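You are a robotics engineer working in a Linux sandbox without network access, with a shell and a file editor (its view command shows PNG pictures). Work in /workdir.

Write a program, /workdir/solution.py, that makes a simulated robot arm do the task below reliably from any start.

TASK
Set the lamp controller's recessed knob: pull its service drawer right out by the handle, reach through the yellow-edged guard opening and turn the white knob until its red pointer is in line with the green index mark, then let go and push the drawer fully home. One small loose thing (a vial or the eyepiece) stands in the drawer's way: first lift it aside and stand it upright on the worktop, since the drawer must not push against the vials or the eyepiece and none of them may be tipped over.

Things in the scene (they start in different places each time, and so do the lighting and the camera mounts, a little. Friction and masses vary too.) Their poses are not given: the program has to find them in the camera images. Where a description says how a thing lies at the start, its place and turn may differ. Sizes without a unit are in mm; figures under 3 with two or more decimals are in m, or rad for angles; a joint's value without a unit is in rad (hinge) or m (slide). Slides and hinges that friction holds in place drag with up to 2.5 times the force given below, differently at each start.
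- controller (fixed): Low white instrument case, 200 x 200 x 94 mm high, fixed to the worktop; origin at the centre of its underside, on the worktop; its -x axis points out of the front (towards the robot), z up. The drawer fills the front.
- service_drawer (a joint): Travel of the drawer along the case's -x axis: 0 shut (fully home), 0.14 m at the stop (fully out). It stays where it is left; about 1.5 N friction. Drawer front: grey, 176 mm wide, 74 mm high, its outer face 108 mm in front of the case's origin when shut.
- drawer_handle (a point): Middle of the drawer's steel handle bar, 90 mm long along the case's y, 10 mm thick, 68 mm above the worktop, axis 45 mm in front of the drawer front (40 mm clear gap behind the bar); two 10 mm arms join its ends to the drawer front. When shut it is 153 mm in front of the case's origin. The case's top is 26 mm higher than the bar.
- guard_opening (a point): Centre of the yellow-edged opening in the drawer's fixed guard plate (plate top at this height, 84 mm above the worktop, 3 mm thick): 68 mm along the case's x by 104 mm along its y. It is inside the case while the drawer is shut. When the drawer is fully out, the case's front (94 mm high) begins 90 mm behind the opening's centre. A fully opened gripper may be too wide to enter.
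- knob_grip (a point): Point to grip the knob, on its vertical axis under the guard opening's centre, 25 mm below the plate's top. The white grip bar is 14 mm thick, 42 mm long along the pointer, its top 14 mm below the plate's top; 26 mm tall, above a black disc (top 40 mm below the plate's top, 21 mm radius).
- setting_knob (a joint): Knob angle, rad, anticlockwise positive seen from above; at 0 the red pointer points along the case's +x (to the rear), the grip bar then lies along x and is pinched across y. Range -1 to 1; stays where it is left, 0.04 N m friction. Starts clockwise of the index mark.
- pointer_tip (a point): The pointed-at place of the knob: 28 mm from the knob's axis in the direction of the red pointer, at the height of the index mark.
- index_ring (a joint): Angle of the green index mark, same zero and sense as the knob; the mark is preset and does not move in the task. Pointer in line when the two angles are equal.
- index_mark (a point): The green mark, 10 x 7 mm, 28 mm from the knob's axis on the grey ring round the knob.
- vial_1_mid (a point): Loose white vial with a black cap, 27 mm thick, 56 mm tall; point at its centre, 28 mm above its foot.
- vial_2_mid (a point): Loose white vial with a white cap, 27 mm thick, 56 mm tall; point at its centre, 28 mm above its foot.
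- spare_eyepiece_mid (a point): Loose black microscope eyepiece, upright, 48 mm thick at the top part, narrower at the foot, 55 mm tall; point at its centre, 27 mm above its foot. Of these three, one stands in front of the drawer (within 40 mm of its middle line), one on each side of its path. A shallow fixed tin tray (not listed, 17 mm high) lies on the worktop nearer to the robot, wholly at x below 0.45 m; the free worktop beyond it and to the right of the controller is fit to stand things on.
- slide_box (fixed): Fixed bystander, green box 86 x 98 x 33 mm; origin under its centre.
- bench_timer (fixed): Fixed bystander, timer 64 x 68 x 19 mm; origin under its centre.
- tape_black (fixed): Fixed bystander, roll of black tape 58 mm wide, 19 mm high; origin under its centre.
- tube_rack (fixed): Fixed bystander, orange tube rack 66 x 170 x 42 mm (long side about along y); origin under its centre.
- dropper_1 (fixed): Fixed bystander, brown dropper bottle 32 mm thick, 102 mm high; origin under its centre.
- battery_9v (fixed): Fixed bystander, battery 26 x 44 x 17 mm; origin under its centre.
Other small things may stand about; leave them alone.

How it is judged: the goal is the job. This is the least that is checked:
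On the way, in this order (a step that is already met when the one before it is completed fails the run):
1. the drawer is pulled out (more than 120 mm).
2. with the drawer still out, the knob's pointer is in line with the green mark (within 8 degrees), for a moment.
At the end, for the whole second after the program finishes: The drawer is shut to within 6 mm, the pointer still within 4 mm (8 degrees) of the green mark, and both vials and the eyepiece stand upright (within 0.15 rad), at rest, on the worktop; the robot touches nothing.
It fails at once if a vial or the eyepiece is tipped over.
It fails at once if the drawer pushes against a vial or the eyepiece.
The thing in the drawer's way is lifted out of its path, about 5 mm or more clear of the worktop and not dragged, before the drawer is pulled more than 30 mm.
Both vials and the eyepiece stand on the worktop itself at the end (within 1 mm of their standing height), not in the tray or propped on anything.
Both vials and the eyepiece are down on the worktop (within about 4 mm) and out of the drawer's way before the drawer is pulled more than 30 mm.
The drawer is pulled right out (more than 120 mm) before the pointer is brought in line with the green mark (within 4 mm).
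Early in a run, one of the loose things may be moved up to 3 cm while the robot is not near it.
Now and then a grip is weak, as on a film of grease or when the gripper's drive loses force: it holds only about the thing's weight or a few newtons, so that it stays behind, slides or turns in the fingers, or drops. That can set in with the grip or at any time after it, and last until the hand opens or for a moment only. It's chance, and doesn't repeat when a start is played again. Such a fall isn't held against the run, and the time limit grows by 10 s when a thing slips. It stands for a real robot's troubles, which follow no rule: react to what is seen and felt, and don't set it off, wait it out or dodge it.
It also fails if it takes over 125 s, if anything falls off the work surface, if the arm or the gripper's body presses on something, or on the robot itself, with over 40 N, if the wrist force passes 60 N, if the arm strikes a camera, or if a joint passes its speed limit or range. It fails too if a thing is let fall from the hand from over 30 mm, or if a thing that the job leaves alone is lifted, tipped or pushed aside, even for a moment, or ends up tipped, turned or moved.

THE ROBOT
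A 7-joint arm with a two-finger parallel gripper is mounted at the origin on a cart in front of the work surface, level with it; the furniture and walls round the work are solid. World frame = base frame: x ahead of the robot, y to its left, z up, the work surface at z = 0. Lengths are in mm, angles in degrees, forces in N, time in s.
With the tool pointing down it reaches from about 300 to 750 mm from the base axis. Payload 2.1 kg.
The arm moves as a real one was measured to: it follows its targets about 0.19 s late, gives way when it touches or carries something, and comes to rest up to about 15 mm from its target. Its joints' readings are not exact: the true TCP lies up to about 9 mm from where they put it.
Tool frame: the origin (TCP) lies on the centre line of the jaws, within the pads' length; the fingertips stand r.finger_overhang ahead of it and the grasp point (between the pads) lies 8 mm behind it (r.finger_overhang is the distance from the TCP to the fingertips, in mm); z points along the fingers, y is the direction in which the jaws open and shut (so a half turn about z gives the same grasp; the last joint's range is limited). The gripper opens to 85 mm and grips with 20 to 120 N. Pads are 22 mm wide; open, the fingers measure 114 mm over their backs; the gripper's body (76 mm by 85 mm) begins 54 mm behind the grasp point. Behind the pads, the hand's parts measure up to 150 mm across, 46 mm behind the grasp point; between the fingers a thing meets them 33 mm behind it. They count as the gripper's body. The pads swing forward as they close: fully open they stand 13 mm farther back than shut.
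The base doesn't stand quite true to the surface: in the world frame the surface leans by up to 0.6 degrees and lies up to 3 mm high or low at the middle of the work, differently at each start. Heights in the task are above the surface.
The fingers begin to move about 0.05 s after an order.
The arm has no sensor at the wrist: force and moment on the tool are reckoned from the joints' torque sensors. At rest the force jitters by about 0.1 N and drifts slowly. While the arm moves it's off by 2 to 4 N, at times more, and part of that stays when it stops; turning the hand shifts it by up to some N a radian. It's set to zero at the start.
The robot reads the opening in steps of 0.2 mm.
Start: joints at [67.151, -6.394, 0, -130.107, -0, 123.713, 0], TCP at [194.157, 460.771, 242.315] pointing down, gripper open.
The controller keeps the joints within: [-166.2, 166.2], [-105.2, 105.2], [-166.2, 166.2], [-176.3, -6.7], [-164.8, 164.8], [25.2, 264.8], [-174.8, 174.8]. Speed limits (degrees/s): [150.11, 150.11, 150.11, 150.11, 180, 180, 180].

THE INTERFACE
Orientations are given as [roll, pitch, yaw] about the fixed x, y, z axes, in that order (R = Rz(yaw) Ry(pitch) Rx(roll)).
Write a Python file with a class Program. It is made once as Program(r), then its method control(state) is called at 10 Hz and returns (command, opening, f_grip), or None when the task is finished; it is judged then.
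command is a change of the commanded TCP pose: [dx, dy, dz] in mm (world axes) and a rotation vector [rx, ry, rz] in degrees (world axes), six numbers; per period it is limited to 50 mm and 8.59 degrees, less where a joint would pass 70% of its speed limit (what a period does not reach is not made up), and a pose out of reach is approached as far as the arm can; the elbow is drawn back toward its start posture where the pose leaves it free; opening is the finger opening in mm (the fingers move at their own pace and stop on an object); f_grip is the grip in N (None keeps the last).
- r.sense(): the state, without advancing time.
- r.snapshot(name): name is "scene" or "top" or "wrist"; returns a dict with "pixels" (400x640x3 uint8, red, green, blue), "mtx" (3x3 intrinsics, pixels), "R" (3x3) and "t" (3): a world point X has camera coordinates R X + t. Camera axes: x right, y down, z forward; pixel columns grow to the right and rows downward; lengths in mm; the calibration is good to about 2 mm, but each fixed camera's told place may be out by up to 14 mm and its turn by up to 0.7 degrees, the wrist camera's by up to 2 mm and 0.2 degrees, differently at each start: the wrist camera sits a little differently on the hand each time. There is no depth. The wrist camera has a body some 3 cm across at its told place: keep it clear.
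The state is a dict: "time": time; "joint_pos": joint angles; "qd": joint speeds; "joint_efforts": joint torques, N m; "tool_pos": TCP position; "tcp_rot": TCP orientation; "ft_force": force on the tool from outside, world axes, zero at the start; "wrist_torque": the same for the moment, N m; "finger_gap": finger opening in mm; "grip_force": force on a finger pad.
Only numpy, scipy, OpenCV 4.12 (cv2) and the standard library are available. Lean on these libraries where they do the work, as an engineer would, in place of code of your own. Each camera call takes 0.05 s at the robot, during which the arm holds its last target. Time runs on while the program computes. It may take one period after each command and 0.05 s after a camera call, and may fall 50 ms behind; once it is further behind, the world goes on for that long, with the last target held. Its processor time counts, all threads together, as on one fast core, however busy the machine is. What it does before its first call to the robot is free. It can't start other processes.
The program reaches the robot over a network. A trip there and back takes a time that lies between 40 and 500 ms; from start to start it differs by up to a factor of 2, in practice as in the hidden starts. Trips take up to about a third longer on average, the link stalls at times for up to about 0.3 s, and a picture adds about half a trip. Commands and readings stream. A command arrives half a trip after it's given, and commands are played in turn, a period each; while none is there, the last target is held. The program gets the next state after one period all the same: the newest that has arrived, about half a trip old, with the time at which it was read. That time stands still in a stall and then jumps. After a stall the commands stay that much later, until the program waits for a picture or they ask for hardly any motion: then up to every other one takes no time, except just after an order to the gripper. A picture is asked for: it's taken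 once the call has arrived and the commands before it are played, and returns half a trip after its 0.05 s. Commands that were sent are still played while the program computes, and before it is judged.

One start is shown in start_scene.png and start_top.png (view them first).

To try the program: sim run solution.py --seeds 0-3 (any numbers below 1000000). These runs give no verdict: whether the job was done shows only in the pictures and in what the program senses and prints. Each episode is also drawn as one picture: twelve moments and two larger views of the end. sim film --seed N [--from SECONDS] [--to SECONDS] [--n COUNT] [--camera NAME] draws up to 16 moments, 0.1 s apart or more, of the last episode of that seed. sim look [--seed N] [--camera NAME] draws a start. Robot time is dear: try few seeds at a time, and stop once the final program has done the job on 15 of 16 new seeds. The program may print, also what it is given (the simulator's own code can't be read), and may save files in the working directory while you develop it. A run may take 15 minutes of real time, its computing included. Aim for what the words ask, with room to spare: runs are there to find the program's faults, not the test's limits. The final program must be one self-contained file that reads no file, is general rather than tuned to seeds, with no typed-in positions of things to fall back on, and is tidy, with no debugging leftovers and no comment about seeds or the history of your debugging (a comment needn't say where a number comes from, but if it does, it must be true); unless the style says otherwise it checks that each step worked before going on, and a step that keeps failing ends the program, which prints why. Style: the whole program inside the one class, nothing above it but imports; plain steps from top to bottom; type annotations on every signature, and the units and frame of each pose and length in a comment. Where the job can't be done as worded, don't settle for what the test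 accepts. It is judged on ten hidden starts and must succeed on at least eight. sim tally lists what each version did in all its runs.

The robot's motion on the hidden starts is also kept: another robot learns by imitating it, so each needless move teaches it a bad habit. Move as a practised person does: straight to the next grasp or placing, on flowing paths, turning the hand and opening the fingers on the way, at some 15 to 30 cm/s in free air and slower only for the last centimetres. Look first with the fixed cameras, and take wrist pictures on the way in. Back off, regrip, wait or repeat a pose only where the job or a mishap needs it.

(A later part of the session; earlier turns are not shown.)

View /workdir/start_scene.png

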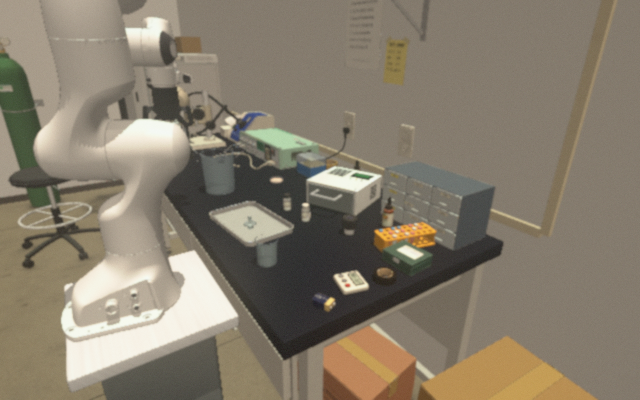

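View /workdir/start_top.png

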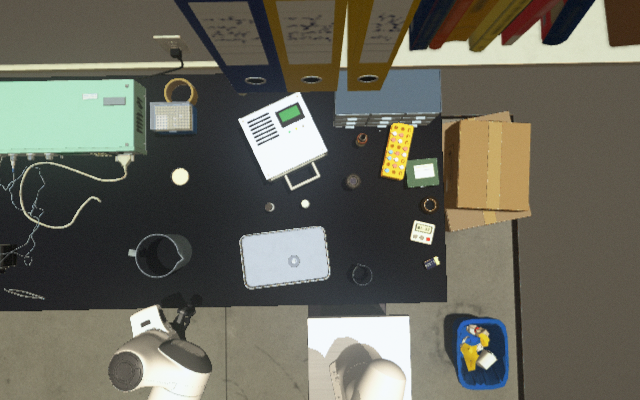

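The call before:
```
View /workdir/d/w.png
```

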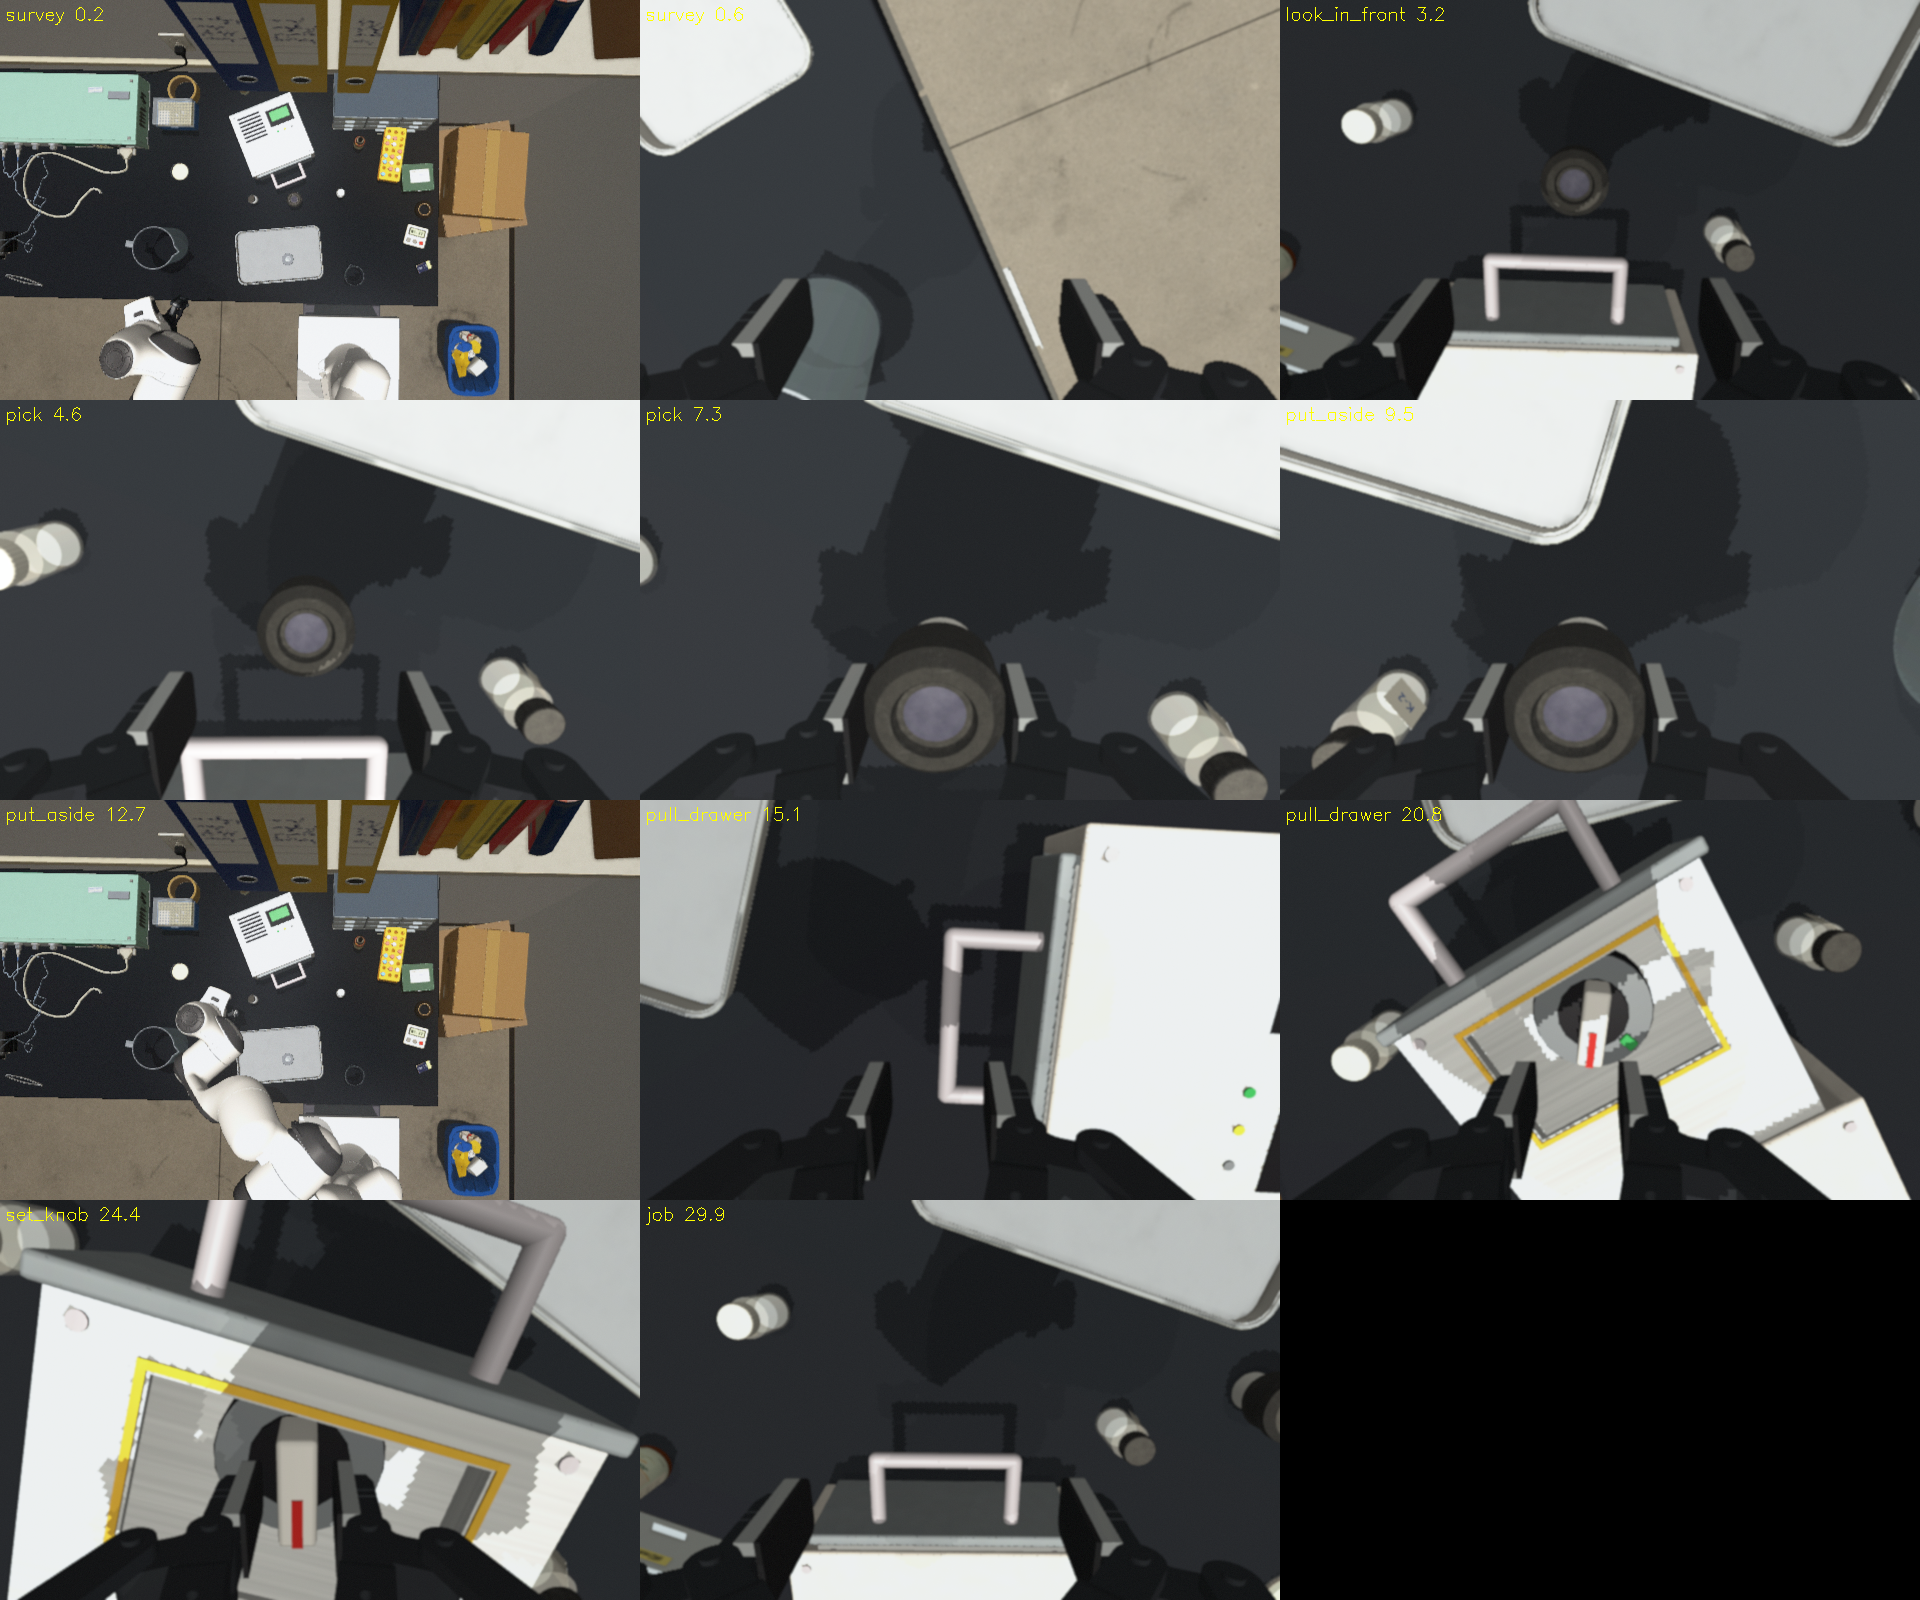

